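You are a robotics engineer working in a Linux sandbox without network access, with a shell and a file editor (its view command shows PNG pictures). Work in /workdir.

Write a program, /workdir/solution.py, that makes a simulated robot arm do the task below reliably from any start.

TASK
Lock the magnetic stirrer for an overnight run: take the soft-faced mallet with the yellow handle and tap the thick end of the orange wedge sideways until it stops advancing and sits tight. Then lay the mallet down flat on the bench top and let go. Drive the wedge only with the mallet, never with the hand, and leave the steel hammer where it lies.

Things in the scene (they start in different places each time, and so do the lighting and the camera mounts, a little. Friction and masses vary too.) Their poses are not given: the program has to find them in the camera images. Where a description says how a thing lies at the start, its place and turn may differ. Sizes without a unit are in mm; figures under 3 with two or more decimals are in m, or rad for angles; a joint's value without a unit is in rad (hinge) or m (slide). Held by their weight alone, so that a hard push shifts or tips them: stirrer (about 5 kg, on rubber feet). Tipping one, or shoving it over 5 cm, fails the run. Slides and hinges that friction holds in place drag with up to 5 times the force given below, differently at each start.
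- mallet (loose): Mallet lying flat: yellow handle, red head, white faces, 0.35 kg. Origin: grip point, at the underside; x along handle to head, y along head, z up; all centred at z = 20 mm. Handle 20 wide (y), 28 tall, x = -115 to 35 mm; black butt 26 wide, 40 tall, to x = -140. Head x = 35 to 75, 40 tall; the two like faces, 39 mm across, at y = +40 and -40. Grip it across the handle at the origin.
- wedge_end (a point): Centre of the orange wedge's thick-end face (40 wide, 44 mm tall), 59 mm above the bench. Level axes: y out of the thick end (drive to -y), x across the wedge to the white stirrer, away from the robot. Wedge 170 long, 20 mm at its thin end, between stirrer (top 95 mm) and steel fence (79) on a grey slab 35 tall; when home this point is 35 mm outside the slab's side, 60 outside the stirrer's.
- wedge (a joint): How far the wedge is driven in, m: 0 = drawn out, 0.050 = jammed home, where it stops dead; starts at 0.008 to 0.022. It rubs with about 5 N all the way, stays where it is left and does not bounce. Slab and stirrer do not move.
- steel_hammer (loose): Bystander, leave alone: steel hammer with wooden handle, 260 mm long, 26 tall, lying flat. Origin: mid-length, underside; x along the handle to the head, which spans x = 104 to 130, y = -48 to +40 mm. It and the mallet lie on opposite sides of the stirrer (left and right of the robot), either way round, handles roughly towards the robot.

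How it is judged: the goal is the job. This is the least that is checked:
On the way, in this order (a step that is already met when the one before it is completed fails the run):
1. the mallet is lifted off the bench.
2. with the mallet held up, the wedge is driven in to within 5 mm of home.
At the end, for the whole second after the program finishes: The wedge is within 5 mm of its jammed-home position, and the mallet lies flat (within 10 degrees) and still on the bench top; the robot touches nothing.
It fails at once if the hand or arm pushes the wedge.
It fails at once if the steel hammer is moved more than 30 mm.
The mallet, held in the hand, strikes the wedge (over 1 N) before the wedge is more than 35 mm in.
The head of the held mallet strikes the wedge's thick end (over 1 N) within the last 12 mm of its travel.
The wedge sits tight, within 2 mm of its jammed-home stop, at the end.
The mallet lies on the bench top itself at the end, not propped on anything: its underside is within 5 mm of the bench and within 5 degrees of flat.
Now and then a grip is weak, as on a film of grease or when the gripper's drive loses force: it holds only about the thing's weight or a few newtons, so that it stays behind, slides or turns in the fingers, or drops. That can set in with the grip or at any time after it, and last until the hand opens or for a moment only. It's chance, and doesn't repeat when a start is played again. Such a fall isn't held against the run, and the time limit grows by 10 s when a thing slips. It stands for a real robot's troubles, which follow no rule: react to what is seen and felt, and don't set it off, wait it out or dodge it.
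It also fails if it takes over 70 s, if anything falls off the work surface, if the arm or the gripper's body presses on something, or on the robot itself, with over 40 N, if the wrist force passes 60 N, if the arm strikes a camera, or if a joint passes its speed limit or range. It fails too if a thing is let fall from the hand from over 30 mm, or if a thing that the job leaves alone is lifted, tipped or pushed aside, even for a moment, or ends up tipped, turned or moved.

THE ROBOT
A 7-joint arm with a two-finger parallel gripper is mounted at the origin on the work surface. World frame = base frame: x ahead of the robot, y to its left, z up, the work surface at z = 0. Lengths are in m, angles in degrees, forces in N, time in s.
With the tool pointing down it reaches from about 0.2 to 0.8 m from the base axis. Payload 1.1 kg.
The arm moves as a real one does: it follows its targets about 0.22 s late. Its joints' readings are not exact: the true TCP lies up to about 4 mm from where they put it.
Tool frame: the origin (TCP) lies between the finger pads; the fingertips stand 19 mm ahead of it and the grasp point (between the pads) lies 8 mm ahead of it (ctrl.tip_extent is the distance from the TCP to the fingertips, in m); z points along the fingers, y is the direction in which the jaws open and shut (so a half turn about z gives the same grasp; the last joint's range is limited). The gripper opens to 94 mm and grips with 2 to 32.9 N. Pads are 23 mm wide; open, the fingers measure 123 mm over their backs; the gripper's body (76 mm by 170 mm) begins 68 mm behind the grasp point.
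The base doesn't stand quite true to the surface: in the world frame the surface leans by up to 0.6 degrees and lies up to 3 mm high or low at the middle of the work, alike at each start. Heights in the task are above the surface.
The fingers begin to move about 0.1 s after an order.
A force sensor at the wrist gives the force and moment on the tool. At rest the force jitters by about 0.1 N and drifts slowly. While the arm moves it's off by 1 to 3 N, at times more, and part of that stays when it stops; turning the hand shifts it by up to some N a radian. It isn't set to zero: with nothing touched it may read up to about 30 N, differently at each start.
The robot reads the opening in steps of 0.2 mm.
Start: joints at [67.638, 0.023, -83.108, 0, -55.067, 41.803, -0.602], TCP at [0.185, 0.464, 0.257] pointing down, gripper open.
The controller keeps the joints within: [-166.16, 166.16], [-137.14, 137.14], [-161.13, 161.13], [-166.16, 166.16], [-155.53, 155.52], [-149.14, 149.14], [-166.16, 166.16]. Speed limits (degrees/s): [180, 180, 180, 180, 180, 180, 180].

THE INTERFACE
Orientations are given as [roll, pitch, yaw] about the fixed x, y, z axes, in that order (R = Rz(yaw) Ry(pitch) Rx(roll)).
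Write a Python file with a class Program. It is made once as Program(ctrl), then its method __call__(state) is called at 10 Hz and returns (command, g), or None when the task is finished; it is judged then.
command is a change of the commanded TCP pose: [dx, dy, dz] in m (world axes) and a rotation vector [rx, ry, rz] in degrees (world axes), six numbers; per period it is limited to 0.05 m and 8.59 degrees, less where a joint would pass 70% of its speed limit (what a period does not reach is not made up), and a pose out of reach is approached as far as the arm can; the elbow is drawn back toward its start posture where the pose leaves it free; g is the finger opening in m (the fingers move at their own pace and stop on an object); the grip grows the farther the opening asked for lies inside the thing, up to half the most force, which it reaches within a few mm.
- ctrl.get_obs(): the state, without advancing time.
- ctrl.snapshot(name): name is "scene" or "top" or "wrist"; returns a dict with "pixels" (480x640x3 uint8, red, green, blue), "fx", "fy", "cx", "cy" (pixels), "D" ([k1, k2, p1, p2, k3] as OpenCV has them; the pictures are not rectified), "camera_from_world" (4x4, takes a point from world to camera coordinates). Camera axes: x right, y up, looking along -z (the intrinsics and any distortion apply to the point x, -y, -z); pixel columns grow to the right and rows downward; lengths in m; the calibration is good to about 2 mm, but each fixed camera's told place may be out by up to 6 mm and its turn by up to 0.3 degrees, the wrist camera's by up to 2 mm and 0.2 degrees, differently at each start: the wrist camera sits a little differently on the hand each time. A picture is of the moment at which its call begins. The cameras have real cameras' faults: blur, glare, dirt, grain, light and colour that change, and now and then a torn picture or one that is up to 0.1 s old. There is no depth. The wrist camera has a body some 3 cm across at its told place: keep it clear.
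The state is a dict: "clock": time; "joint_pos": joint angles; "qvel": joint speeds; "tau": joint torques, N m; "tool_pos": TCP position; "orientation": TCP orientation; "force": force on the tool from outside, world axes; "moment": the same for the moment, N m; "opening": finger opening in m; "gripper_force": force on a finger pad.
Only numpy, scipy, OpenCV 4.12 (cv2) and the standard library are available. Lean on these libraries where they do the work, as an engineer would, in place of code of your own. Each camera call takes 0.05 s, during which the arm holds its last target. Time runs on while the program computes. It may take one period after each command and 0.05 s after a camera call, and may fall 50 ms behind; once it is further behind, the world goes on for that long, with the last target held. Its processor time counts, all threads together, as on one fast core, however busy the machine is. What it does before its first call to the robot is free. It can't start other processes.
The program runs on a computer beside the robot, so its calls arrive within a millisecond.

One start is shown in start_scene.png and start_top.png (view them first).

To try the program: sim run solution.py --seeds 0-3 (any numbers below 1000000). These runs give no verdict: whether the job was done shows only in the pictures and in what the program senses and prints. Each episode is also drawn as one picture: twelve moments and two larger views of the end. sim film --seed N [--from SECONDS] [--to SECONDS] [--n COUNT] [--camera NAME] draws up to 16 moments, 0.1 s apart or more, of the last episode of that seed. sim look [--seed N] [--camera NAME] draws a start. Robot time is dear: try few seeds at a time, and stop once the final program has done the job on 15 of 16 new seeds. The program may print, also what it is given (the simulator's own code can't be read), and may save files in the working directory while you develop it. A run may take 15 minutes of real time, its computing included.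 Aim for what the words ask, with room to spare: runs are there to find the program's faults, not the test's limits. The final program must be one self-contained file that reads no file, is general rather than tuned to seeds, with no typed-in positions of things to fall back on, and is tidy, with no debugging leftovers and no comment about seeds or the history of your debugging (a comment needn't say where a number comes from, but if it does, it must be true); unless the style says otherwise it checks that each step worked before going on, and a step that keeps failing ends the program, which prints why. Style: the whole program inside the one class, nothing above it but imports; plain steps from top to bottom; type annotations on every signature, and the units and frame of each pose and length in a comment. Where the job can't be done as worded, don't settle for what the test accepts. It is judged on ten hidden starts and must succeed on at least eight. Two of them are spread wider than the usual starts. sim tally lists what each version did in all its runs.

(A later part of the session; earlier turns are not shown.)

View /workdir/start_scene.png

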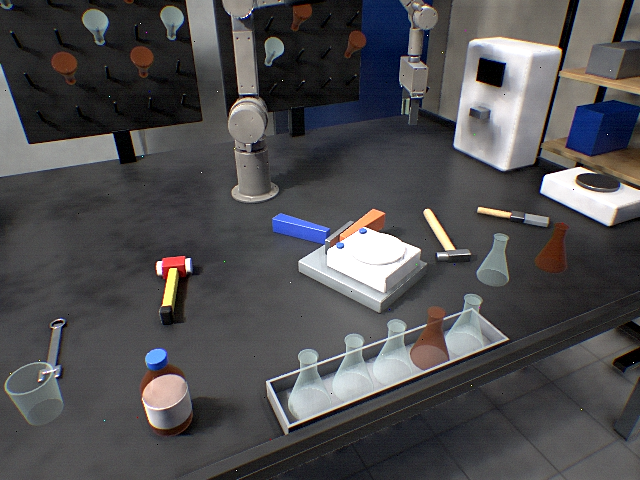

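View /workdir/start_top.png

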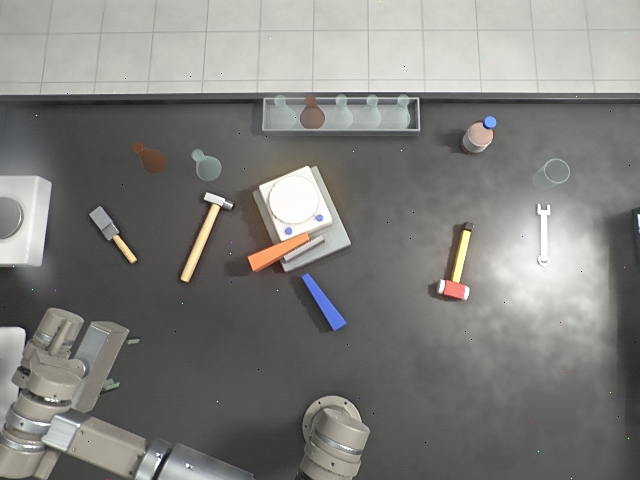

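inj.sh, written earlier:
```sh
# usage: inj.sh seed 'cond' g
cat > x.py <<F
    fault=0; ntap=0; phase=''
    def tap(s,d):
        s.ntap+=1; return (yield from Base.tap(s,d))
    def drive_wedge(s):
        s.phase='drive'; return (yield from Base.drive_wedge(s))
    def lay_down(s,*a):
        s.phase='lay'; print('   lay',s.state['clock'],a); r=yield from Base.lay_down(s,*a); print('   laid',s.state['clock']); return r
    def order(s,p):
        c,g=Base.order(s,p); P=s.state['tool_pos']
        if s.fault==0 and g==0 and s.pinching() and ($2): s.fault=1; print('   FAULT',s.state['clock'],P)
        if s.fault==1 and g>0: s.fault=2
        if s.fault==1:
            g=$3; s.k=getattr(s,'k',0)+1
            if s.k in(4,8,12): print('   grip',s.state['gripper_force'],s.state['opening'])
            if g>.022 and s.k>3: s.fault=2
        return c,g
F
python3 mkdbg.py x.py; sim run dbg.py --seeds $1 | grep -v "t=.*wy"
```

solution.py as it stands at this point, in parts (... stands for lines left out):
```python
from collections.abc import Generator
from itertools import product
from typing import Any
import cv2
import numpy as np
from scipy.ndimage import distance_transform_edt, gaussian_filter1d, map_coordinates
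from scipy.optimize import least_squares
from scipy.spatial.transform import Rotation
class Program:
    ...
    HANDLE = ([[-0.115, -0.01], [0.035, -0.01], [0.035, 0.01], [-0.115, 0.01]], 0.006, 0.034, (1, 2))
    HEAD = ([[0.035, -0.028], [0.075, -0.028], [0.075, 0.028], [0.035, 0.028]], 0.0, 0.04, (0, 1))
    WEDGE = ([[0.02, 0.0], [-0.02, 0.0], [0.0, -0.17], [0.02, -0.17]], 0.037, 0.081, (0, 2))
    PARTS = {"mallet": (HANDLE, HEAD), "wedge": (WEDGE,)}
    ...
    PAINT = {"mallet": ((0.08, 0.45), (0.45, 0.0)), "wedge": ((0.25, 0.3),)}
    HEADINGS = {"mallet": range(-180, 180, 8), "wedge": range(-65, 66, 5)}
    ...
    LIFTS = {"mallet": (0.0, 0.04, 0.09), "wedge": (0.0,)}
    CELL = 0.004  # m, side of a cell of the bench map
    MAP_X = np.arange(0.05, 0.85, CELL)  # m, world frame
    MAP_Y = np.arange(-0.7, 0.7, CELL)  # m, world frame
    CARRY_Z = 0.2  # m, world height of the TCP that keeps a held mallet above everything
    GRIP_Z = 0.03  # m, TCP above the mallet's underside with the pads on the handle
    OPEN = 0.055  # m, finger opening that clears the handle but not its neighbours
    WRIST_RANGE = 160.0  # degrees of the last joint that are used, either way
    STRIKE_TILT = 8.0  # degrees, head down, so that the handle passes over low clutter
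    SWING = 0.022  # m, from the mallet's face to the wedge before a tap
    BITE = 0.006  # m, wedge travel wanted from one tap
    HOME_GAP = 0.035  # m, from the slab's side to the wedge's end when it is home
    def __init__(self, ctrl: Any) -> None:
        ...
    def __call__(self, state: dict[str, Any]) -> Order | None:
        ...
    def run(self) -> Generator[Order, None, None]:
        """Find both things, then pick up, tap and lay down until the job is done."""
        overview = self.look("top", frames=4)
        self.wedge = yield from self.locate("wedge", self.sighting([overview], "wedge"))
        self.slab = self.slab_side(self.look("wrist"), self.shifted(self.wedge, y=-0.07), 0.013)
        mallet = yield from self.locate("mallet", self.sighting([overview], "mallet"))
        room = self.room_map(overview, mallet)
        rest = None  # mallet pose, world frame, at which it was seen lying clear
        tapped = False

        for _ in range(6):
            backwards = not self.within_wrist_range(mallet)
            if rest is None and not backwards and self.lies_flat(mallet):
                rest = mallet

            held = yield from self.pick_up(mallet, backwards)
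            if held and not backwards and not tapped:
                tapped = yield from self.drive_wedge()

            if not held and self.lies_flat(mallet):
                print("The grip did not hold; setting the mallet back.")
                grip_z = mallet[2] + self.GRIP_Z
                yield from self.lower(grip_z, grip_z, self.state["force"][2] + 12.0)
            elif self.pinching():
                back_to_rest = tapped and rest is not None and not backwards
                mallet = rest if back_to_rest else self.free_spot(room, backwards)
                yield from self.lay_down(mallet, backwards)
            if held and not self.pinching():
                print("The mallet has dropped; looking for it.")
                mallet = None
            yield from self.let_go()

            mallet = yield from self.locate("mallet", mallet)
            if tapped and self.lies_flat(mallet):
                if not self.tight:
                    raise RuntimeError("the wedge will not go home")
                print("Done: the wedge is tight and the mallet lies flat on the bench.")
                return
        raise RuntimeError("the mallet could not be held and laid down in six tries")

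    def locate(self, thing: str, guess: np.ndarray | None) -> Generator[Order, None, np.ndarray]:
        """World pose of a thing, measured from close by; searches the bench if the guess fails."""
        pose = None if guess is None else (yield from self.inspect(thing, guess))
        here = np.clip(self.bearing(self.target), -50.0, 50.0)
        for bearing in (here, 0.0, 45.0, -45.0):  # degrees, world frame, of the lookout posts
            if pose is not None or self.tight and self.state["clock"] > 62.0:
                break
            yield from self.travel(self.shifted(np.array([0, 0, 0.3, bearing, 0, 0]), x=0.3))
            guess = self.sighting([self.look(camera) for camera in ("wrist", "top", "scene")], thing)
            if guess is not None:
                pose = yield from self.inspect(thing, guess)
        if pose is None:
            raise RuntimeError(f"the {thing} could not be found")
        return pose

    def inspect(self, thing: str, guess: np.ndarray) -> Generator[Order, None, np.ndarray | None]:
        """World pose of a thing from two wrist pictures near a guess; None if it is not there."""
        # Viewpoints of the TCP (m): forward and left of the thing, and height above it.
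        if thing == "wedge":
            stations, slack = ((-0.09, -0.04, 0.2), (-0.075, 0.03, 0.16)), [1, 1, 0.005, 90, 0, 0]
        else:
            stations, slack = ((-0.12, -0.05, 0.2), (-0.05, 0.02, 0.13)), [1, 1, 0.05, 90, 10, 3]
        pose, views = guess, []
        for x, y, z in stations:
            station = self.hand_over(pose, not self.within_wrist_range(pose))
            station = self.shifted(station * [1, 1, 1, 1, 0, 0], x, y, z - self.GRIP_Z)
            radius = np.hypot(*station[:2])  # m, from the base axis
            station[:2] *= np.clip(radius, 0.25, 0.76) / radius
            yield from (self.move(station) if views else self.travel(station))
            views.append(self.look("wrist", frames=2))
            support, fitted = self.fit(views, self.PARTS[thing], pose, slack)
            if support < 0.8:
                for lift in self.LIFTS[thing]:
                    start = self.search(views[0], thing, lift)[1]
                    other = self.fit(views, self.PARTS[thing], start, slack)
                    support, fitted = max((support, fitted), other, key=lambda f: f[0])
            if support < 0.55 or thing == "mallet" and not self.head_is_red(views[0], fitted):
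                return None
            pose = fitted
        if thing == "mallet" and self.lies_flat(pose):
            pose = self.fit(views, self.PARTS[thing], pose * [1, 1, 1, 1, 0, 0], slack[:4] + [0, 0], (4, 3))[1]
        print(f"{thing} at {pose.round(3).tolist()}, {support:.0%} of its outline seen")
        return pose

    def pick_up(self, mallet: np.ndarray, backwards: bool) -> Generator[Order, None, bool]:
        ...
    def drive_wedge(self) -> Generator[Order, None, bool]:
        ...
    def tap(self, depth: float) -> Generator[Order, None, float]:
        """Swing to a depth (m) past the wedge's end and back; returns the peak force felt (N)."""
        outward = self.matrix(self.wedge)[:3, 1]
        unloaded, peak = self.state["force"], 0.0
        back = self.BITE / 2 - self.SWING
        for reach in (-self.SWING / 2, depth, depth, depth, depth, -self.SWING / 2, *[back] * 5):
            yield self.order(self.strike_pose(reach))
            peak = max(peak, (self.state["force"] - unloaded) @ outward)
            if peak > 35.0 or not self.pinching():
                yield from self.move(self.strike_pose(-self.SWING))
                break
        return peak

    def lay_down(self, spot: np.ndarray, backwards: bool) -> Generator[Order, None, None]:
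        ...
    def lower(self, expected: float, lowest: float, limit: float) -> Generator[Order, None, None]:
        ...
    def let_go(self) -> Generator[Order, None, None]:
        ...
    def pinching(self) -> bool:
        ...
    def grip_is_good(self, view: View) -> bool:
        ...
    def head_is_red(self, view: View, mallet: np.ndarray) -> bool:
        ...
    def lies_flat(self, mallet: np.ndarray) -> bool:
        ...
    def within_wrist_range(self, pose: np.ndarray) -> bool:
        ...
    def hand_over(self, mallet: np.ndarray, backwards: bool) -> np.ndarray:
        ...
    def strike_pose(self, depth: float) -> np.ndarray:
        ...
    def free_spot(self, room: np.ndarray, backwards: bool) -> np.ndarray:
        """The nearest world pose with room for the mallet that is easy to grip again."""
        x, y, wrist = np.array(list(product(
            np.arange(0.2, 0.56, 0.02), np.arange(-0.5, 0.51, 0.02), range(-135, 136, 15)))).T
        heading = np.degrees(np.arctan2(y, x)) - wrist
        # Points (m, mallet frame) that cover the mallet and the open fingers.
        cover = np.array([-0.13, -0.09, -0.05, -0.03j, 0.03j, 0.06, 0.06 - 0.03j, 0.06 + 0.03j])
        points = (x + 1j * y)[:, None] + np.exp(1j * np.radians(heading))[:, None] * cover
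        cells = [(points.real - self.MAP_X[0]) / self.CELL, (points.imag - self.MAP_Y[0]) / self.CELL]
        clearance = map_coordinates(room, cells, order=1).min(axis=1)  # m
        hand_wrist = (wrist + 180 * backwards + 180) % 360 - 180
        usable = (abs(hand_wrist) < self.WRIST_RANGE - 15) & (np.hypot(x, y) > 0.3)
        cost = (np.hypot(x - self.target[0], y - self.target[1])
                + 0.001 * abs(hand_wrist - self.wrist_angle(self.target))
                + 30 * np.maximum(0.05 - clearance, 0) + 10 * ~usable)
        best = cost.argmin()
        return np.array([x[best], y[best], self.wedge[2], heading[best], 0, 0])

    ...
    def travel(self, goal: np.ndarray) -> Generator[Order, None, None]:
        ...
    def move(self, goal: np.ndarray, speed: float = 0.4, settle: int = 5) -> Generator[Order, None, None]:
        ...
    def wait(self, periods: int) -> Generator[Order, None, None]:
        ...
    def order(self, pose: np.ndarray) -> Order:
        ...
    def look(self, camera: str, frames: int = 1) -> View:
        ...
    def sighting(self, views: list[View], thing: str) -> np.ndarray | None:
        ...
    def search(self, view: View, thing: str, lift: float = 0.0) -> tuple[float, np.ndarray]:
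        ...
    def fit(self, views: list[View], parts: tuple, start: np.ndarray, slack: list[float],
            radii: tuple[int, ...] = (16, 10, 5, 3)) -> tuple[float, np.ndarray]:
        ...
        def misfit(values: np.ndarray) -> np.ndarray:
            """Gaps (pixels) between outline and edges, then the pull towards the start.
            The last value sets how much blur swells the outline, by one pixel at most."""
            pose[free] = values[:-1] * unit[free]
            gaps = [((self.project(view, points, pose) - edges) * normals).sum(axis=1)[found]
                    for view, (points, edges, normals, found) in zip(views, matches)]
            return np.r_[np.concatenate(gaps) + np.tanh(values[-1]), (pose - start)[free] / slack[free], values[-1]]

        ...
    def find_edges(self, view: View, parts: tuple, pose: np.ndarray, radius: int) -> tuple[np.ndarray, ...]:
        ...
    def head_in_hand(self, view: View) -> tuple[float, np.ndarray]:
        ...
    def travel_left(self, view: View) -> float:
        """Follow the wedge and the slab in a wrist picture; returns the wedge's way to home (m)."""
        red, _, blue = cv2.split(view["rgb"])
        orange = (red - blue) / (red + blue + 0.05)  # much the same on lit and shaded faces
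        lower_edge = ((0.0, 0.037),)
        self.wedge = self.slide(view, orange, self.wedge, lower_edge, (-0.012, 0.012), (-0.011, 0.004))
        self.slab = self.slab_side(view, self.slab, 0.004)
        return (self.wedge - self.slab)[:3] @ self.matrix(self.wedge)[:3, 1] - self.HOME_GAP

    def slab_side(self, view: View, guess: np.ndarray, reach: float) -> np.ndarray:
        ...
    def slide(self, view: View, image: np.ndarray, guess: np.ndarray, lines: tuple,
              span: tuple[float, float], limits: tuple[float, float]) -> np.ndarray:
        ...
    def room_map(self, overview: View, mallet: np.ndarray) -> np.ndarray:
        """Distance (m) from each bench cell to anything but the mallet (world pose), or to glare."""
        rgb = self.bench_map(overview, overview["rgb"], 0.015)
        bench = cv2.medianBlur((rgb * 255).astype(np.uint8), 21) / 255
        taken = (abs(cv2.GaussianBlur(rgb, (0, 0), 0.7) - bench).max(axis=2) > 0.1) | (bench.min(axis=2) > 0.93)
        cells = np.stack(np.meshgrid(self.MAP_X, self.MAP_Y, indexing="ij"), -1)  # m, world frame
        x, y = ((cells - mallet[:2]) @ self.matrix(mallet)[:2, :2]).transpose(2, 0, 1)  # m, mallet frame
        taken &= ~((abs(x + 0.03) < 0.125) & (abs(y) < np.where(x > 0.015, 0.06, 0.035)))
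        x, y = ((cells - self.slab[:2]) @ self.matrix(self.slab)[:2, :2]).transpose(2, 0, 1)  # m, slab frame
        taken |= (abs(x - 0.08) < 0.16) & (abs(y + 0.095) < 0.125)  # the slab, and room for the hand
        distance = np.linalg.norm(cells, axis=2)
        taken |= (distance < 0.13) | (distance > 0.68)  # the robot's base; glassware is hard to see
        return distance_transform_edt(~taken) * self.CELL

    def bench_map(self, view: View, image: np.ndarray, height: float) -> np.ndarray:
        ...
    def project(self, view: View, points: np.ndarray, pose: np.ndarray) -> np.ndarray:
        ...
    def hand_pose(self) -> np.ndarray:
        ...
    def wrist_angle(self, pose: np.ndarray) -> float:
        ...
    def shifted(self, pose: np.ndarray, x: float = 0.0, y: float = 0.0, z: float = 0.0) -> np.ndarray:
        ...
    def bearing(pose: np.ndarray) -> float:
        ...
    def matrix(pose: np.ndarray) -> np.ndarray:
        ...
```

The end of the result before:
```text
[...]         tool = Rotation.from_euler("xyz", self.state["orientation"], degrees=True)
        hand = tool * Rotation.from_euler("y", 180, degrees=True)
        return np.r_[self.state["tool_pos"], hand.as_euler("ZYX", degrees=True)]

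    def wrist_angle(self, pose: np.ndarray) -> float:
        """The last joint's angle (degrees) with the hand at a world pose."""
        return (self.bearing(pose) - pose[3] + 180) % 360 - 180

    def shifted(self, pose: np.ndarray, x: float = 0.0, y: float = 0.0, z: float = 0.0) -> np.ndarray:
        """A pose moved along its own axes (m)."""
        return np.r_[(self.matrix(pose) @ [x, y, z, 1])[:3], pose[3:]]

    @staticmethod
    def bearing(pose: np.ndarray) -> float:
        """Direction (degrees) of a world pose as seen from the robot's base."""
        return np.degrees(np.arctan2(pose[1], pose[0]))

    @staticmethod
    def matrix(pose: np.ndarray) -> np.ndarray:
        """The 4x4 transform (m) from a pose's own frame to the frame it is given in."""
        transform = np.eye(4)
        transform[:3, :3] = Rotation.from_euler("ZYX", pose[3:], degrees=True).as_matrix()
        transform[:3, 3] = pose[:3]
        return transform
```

```bash
cd /workdir; python3 - <<'E'
s=open('solution.py').read()
def R(a,b):
    global s
    assert a in s,a
    s=s.replace(a,b)
R("if not held and self.lies_flat(mallet):","if self.pinching() and not held and self.lies_flat(mallet):")
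R("grip_z = mallet[2] + self.GRIP_Z\n","grip_z = mallet[2] + self.GRIP_Z  # m, world frame\n")
R('''            if pose is not None or self.tight and self.state["clock"] > 62.0:
''','''            no_time = self.tight and self.state["clock"] > 62.0  # for a check of the finished job
            if pose is not None or no_time:
''')
R('''            if support < 0.55 or thing == "mallet" and not self.head_is_red(views[0], fitted):''','''            if support < 0.55 or (thing == "mallet" and not self.head_is_red(views[0], fitted)):''')
R('''            pose = self.fit(views, self.PARTS[thing], pose * [1, 1, 1, 1, 0, 0], slack[:4] + [0, 0], (4, 3))[1]''','''            level = pose * [1, 1, 1, 1, 0, 0]
            pose = self.fit(views, self.PARTS[thing], level, slack[:4] + [0, 0], (4, 3))[1]''')
R('''            return np.r_[np.concatenate(gaps) + np.tanh(values[-1]), (pose - start)[free] / slack[free], values[-1]]''','''            pull = (pose - start)[free] / slack[free]
            return np.r_[np.concatenate(gaps) + np.tanh(values[-1]), pull, values[-1]]''')
R('''        taken = (abs(cv2.GaussianBlur(rgb, (0, 0), 0.7) - bench).max(axis=2) > 0.1) | (bench.min(axis=2) > 0.93)''','''        taken = abs(cv2.GaussianBlur(rgb, (0, 0), 0.7) - bench).max(axis=2) > 0.1
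        taken |= bench.min(axis=2) > 0.93''')
R("        # Viewpoints of the TCP (m): forward and left of the thing, and height above it.","        # Stations of the TCP (m): forward and left of the thing in hand axes, and height above it.\n        # Slack (m, degrees): how far each entry of the pose may lie from the guess.")
R("back = self.BITE / 2 - self.SWING\n","back = self.BITE / 2 - self.SWING  # m, depth at which the next swing starts\n")
R("np.arange(0.2, 0.56, 0.02), np.arange(-0.5, 0.51, 0.02), range(-135, 136, 15)))).T","np.arange(0.2, 0.56, 0.02), np.arange(-0.5, 0.51, 0.02),  # m, world frame\n            range(-135, 136, 15)))).T  # degrees")
R("distance = np.linalg.norm(cells, axis=2)\n","distance = np.linalg.norm(cells, axis=2)  # m, from the base axis\n")
R("        self.wedge = self.slide(view, orange","        self.wedge = self.slide(view, orange"); R("lower_edge = ((0.0, 0.037),)","lower_edge = ((0.0, 0.037),)  # of the end face")
open('solution.py','w').write(s)
E
awk 'length>112' solution.py; sim run solution.py --seeds 1000-1007 > o1.txt; cat o1.txt | awk '/tap [0-9]/{l[++n]=$0;next} {if(n){print l[1];print l[n-2];print l[n-1];print l[n];n=0} print}'
```

```text
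seed 1000: ran (37.69 s, 0.44 s of it while the program computed)
  peaks (forces smoothed over 0.04 s; joint_speed as a share of its limit): {'wrist_N': 19.74, 'joint_speed': 0.29}
  printed:
    wedge at [0.531, 0.106, 0.005, -36.264, 0.0, 0.0], 100% of its outline seen
    mallet at [0.349, 0.38, 0.001, 31.17, -0.0, 0.0], 95% of its outline seen
    tap 1: 12 N, 3.1 mm in, 33.3 mm left
    tap 8: 13 N, 6.8 mm in, 0.9 mm left
    tap 9: 16 N, 0.0 mm in, 0.9 mm left
    tap 10: 17 N, 0.3 mm in, 0.6 mm left
    mallet at [0.35, 0.38, 0.001, 31.41, -0.0, 0.0], 96% of its outline seen
    Done: the wedge is tight and the mallet lies flat on the bench.
seed 1001: ran (39.15 s, 0.55 s of it while the program computed)
  peaks (forces smoothed over 0.04 s; joint_speed as a share of its limit): {'wrist_N': 20.83, 'joint_speed': 0.44}
  printed:
    wedge at [0.459, 0.023, 0.004, 10.107, 0.0, 0.0], 100% of its outline seen
    mallet at [0.367, 0.325, -0.001, -47.152, -0.0, 0.0], 96% of its outline seen
    tap 1: 13 N, 9.0 mm in, 33.7 mm left
    tap 7: 16 N, 4.3 mm in, 1.5 mm left
    tap 8: 17 N, 0.3 mm in, 1.2 mm left
    tap 9: 15 N, 0.2 mm in, 1.0 mm left
    mallet at [0.367, 0.323, -0.0, -46.139, -0.0, 0.0], 98% of its outline seen
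    Done: the wedge is tight and the mallet lies flat on the bench.
seed 1002: ran (36.85 s, 0.4 s of it while the program computed)
  peaks (forces smoothed over 0.04 s; joint_speed as a share of its limit): {'wrist_N': 16.3, 'joint_speed': 0.31}
  printed:
    wedge at [0.531, 0.078, 0.006, 12.065, 0.0, 0.0], 100% of its outline seen
    mallet at [0.532, -0.407, 0.008, -39.737, -0.0, 0.0], 96% of its outline seen
    tap 1: 8 N, 6.2 mm in, 33.2 mm left
    tap 6: 13 N, 5.0 mm in, 0.4 mm left
    tap 7: 16 N, 0.3 mm in, 0.1 mm left
    tap 8: 16 N, 0.0 mm in, 0.1 mm left
    mallet at [0.533, -0.408, 0.006, -39.581, -0.0, 0.0], 96% of its outline seen
    Done: the wedge is tight and the mallet lies flat on the bench.
seed 1003: ran (35.09 s, 0.44 s of it while the program computed)
  peaks (forces smoothed over 0.04 s; joint_speed as a share of its limit): {'wrist_N': 18.17, 'joint_speed': 0.43}
  printed:
    wedge at [0.468, 0.034, 0.003, 5.05, 0.0, 0.0], 100% of its outline seen
    mallet at [0.551, 0.389, 0.002, -50.68, -0.0, 0.0], 96% of its outline seen
    tap 1: 8 N, 9.3 mm in, 25.7 mm left
    tap 5: 14 N, 4.6 mm in, 2.5 mm left
    tap 6: 16 N, 0.2 mm in, 2.3 mm left
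    tap 7: 16 N, -0.1 mm in, 2.4 mm left
    mallet at [0.551, 0.389, 0.001, -50.024, -0.0, 0.0], 96% of its outline seen
    Done: the wedge is tight and the mallet lies flat on the bench.
seed 1004: ran (41.47 s, 0.42 s of it while the program computed)
  peaks (forces smoothed over 0.04 s; joint_speed as a share of its limit): {'wrist_N': 17.38, 'joint_speed': 0.35}
  printed:
    wedge at [0.524, 0.048, 0.008, 8.779, 0.0, 0.0], 89% of its outline seen
    mallet at [0.573, -0.358, 0.008, -146.192, -0.0, 0.0], 99% of its outline seen
    tap 1: 14 N, 6.3 mm in, 29.1 mm left
    tap 7: 16 N, 1.0 mm in, 1.1 mm left
    tap 8: 17 N, 0.0 mm in, 1.1 mm left
    tap 9: 14 N, -0.2 mm in, 1.3 mm left
    mallet at [0.573, -0.358, 0.007, -145.041, -0.0, 0.0], 96% of its outline seen
    Done: the wedge is tight and the mallet lies flat on the bench.
seed 1005: ran (38.53 s, 0.47 s of it while the program computed)
  peaks (forces smoothed over 0.04 s; joint_speed as a share of its limit): {'wrist_N': 19.57, 'joint_speed': 0.31}
  printed:
    wedge at [0.461, 0.113, 0.006, 15.642, 0.0, 0.0], 100% of its outline seen
    mallet at [0.499, -0.454, 0.01, -135.215, -0.0, 0.0], 99% of its outline seen
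    tap 1: 14 N, 6.6 mm in, 22.6 mm left
    tap 5: 15 N, 5.2 mm in, -0.2 mm left
    tap 6: 19 N, -1.7 mm in, 1.5 mm left
    tap 7: 18 N, 0.0 mm in, 1.5 mm left
    mallet at [0.499, -0.454, 0.01, -134.459, -0.0, 0.0], 99% of its outline seen
    Done: the wedge is tight and the mallet lies flat on the bench.
seed 1006: ran (34.09 s, 0.44 s of it while the program computed)
  peaks (forces smoothed over 0.04 s; joint_speed as a share of its limit): {'wrist_N': 20.71, 'joint_speed': 0.33}
  printed:
    wedge at [0.578, 0.1, 0.004, -22.72, 0.0, 0.0], 100% of its outline seen
    mallet at [0.401, 0.274, -0.002, -38.622, -0.0, 0.0], 99% of its outline seen
    tap 1: 10 N, 4.9 mm in, 28.2 mm left
    tap 6: 12 N, 5.6 mm in, 1.1 mm left
    tap 7: 14 N, 0.3 mm in, 0.8 mm left
    tap 8: 16 N, 0.1 mm in, 0.7 mm left
    mallet at [0.401, 0.274, -0.0, -38.549, -0.0, 0.0], 98% of its outline seen
    Done: the wedge is tight and the mallet lies flat on the bench.
seed 1007: ran (38.03 s, 0.48 s of it while the program computed)
  peaks (forces smoothed over 0.04 s; joint_speed as a share of its limit): {'wrist_N': 16.36, 'joint_speed': 0.3}
  printed:
    wedge at [0.504, 0.109, 0.005, 2.97, 0.0, 0.0], 98% of its outline seen
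    mallet at [0.504, 0.305, 0.001, 30.245, -0.0, 0.0], 95% of its outline seen
    tap 1: 12 N, 3.8 mm in, 32.7 mm left
    tap 10: 14 N, 0.5 mm in, 1.7 mm left
    tap 11: 16 N, 0.2 mm in, 1.4 mm left
    tap 12: 14 N, -0.2 mm in, 1.6 mm left
    mallet at [0.506, 0.306, -0.002, 31.174, -0.0, 0.0], 95% of its outline seen
    Done: the wedge is tight and the mallet lies flat on the bench.
seed 1000 drawn, picture: /workdir/pics/film_36_1000.png
seed 1001 drawn, picture: /workdir/pics/film_36_1001.png
seed 1002 drawn, picture: /workdir/pics/film_36_1002.png
seed 1003 drawn, picture: /workdir/pics/film_36_1003.png
seed 1004 drawn, picture: /workdir/pics/film_36_1004.png
seed 1005 drawn, picture: /workdir/pics/film_36_1005.png
seed 1006 drawn, picture: /workdir/pics/film_36_1006.png
seed 1007 drawn, picture: /workdir/pics/film_36_1007.png
8 run
```

```bash
cd /workdir; sim run solution.py --seeds 1008-1015 > o2.txt; cat o2.txt | awk '/tap [0-9]/{l[++n]=$0;next} {if(n){print l[1];print l[n-2];print l[n-1];print l[n];n=0} print}'; sim tally | tail -3; python3 -c "
import cv2,numpy as np,glob
I=[cv2.imread(glob.glob(f'pics/film_*_{s}.png')[0])[675:] for s in range(1000,1016)]
I=[np.hstack([cv2.resize(i[:,:600],(300,225)),i[80:305,690:1130]]) for i in I]
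cv2.imwrite('m.png',np.vstack([np.hstack(I[i*2:i*2+2]) for i in range(8)]))"
```

View /workdir/m.png

```text
seed 1008: ran (39.35 s, 0.4 s of it while the program computed)
  peaks (forces smoothed over 0.04 s; joint_speed as a share of its limit): {'wrist_N': 17.76, 'joint_speed': 0.45}
  printed:
    wedge at [0.449, 0.193, 0.005, 29.217, 0.0, 0.0], 100% of its outline seen
    mallet at [0.429, 0.266, 0.004, -182.583, 0.0, 0.0], 99% of its outline seen
    tap 1: 14 N, 4.9 mm in, 24.3 mm left
    tap 6: 17 N, 2.1 mm in, 1.6 mm left
    tap 7: 17 N, 0.1 mm in, 1.0 mm left
    tap 8: 16 N, 0.0 mm in, 1.0 mm left
    mallet at [0.428, 0.266, 0.004, -182.203, 0.0, 0.0], 99% of its outline seen
    Done: the wedge is tight and the mallet lies flat on the bench.
seed 1009: ran (40.7 s, 0.45 s of it while the program computed)
  peaks (forces smoothed over 0.04 s; joint_speed as a share of its limit): {'wrist_N': 18.65, 'joint_speed': 0.43}
  printed:
    wedge at [0.448, 0.132, 0.003, -10.357, 0.0, 0.0], 100% of its outline seen
    mallet at [0.567, 0.405, 0.002, 145.055, -0.0, 0.0], 100% of its outline seen
    tap 1: 12 N, 2.4 mm in, 30.0 mm left
    tap 7: 17 N, 1.2 mm in, 2.3 mm left
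    tap 8: 17 N, 0.1 mm in, 2.2 mm left
    tap 9: 15 N, 0.0 mm in, 2.2 mm left
    mallet at [0.566, 0.405, 0.002, 144.855, -0.0, 0.0], 100% of its outline seen
    Done: the wedge is tight and the mallet lies flat on the bench.
seed 1010: ran (33.55 s, 0.4 s of it while the program computed)
  peaks (forces smoothed over 0.04 s; joint_speed as a share of its limit): {'wrist_N': 18.25, 'joint_speed': 0.34}
  printed:
    wedge at [0.397, 0.171, 0.003, 31.635, 0.0, 0.0], 100% of its outline seen
    mallet at [0.432, 0.335, -0.001, 11.448, -0.0, 0.0], 95% of its outline seen
    tap 1: 12 N, 8.8 mm in, 22.3 mm left
    tap 6: 17 N, 1.2 mm in, 0.6 mm left
    tap 7: 17 N, -0.2 mm in, 0.8 mm left
    tap 8: 18 N, -0.2 mm in, 1.0 mm left
    mallet at [0.434, 0.334, -0.002, 11.8, -0.0, 0.0], 95% of its outline seen
    Done: the wedge is tight and the mallet lies flat on the bench.
seed 1011: ran (49.1 s, 0.45 s of it while the program computed)
  peaks (forces smoothed over 0.04 s; joint_speed as a share of its limit): {'wrist_N': 17.01, 'joint_speed': 0.31}
  printed:
    wedge at [0.68, 0.066, 0.006, -44.529, 0.0, 0.0], 100% of its outline seen
    mallet at [0.486, 0.457, 0.001, 53.354, -0.0, 0.0], 95% of its outline seen
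    tap 1: 12 N, 1.5 mm in, 40.4 mm left
    tap 16: 15 N, 0.2 mm in, 1.0 mm left
    tap 17: 14 N, -0.1 mm in, 1.1 mm left
    tap 18: 15 N, 0.2 mm in, 0.9 mm left
    mallet at [0.487, 0.458, -0.003, 53.422, -0.0, 0.0], 96% of its outline seen
    Done: the wedge is tight and the mallet lies flat on the bench.
seed 1012: ran (41.29 s, 0.44 s of it while the program computed)
  peaks (forces smoothed over 0.04 s; joint_speed as a share of its limit): {'wrist_N': 17.1, 'joint_speed': 0.43}
  printed:
    wedge at [0.432, 0.149, 0.003, 7.489, 0.0, 0.0], 100% of its outline seen
    mallet at [0.418, -0.464, 0.007, 52.88, -0.0, 0.0], 95% of its outline seen
    tap 1: 12 N, 2.8 mm in, 35.6 mm left
    tap 8: 16 N, 1.8 mm in, 2.7 mm left
    tap 9: 17 N, 0.1 mm in, 2.6 mm left
    tap 10: 16 N, 0.0 mm in, 2.6 mm left
    mallet at [0.419, -0.463, 0.007, 54.899, -0.0, 0.0], 96% of its outline seen
    Done: the wedge is tight and the mallet lies flat on the bench.
seed 1013: ran (38.63 s, 0.38 s of it while the program computed)
  peaks (forces smoothed over 0.04 s; joint_speed as a share of its limit): {'wrist_N': 14.2, 'joint_speed': 0.3}
  printed:
    wedge at [0.51, 0.103, 0.006, 20.187, 0.0, 0.0], 100% of its outline seen
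    mallet at [0.426, -0.319, 0.006, -0.169, -0.0, 0.0], 96% of its outline seen
    tap 1: 7 N, 5.6 mm in, 28.6 mm left
    tap 8: 15 N, 0.7 mm in, 0.9 mm left
    tap 9: 13 N, -0.2 mm in, 1.1 mm left
    tap 10: 15 N, -0.1 mm in, 1.2 mm left
    mallet at [0.426, -0.319, 0.006, 0.029, -0.0, 0.0], 96% of its outline seen
    Done: the wedge is tight and the mallet lies flat on the bench.
seed 1014: ran (35.87 s, 0.42 s of it while the program computed)
  peaks (forces smoothed over 0.04 s; joint_speed as a share of its limit): {'wrist_N': 17.79, 'joint_speed': 0.4}
  printed:
    wedge at [0.46, 0.161, 0.005, 37.917, 0.0, 0.0], 100% of its outline seen
    mallet at [0.515, 0.395, 0.002, -6.964, -0.0, 0.0], 97% of its outline seen
    tap 1: 11 N, 7.5 mm in, 29.3 mm left
    tap 7: 14 N, 3.5 mm in, 0.7 mm left
    tap 8: 15 N, 0.3 mm in, 0.4 mm left
    tap 9: 17 N, 0.1 mm in, 0.3 mm left
    mallet at [0.518, 0.395, 0.001, -6.831, -0.0, 0.0], 96% of its outline seen
    Done: the wedge is tight and the mallet lies flat on the bench.
seed 1015: ran (41.86 s, 0.41 s of it while the program computed)
  peaks (forces smoothed over 0.04 s; joint_speed as a share of its limit): {'wrist_N': 16.7, 'joint_speed': 0.43}
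  printed:
    wedge at [0.443, 0.182, 0.004, 8.793, 0.0, 0.0], 100% of its outline seen
    mallet at [0.47, 0.401, 0.002, -175.234, 0.0, 0.0], 99% of its outline seen
    tap 1: 10 N, 7.1 mm in, 37.7 mm left
    tap 7: 16 N, 3.1 mm in, 2.5 mm left
    tap 8: 16 N, -0.4 mm in, 2.9 mm left
    tap 9: 16 N, 0.4 mm in, 2.5 mm left
    mallet at [0.469, 0.402, 0.002, -173.695, 0.0, 0.0], 99% of its outline seen
    Done: the wedge is tight and the mallet lies flat on the bench.
seed 1008 drawn, picture: /workdir/pics/film_44_1008.png
seed 1009 drawn, picture: /workdir/pics/film_44_1009.png
seed 1010 drawn, picture: /workdir/pics/film_44_1010.png
seed 1011 drawn, picture: /workdir/pics/film_44_1011.png
seed 1012 drawn, picture: /workdir/pics/film_44_1012.png
seed 1013 drawn, picture: /workdir/pics/film_44_1013.png
seed 1014 drawn, picture: /workdir/pics/film_44_1014.png
seed 1015 drawn, picture: /workdir/pics/film_44_1015.png
8 run
version 16, dbg.py: 1 runs, on seeds 23; peak wrist force 46 N, highest fall 8 mm, largest shift of a thing to be left alone 0 mm
version 17, dbg.py: 6 runs, on seeds 8-9,13,18-19,27; peak wrist force 20 N, highest fall 0 mm, largest shift of a thing to be left alone 0 mm
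version 18, solution.py as it stands: 16 runs, on seeds 1000-1015; peak wrist force 21 N, highest fall 0 mm, largest shift of a thing to be left alone 0 mm
```

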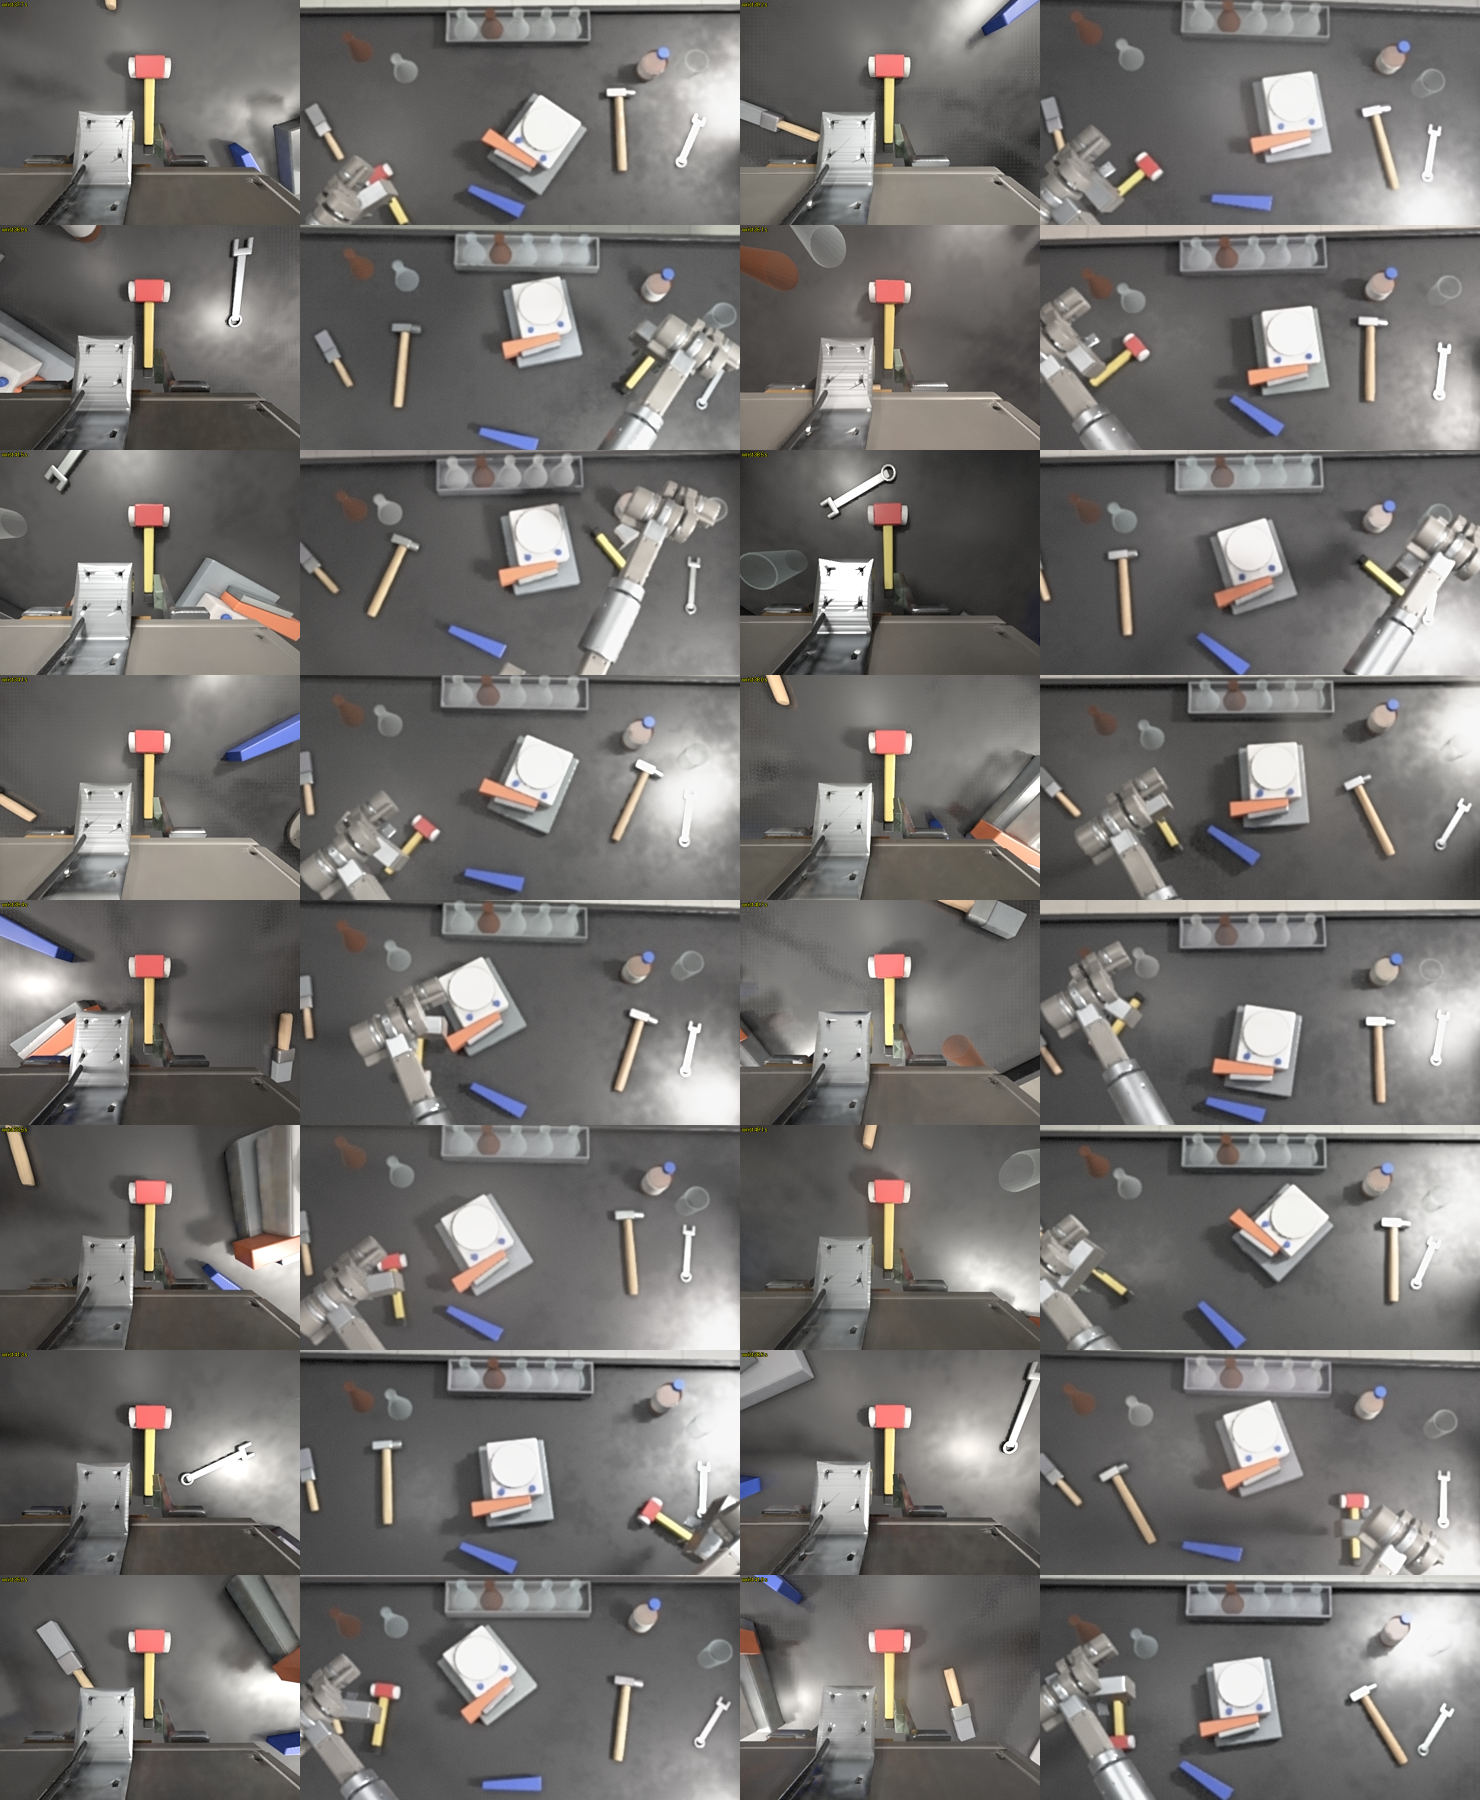

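```bash
cd /workdir; awk '/^seed 1011: /,/Done/' o2.txt; grep -c "Poor grip\|dropped\|did not hold" o1.txt o2.txt; mkdir -p dev; mv base.py dbg.py exp.py g.py inj.sh mkdbg.py probe.py t?.py x.py m*.png o?.txt d dev/; rm -rf __pycache__; ls
```

```text
seed 1011: ran (49.1 s, 0.45 s of it while the program computed)
  peaks (forces smoothed over 0.04 s; joint_speed as a share of its limit): {'wrist_N': 17.01, 'joint_speed': 0.31}
  printed:
    wedge at [0.68, 0.066, 0.006, -44.529, 0.0, 0.0], 100% of its outline seen
    mallet at [0.486, 0.457, 0.001, 53.354, -0.0, 0.0], 95% of its outline seen
    tap 1: 12 N, 1.5 mm in, 40.4 mm left
    tap 2: 12 N, 0.7 mm in, 39.6 mm left
    tap 3: 12 N, 1.1 mm in, 38.5 mm left
    tap 4: 12 N, 2.5 mm in, 36.0 mm left
    tap 5: 12 N, 2.5 mm in, 33.5 mm left
    tap 6: 12 N, 3.3 mm in, 29.6 mm left
    tap 7: 12 N, 2.5 mm in, 27.1 mm left
    tap 8: 13 N, 3.8 mm in, 23.3 mm left
    tap 9: 13 N, 3.5 mm in, 19.8 mm left
    tap 10: 13 N, 3.8 mm in, 15.1 mm left
    tap 11: 12 N, 2.8 mm in, 12.3 mm left
    tap 12: 12 N, 4.0 mm in, 8.1 mm left
    tap 13: 13 N, 3.4 mm in, 4.5 mm left
    tap 14: 12 N, 3.7 mm in, 0.7 mm left
    tap 15: 14 N, -0.5 mm in, 1.2 mm left
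    tap 16: 15 N, 0.2 mm in, 1.0 mm left
    tap 17: 14 N, -0.1 mm in, 1.1 mm left
    tap 18: 15 N, 0.2 mm in, 0.9 mm left
    mallet at [0.487, 0.458, -0.003, 53.422, -0.0, 0.0], 96% of its outline seen
    Done: the wedge is tight and the mallet lies flat on the bench.
o1.txt:0
o2.txt:0
dev
pics
solution.py
start_scene.png
start_top.png
```

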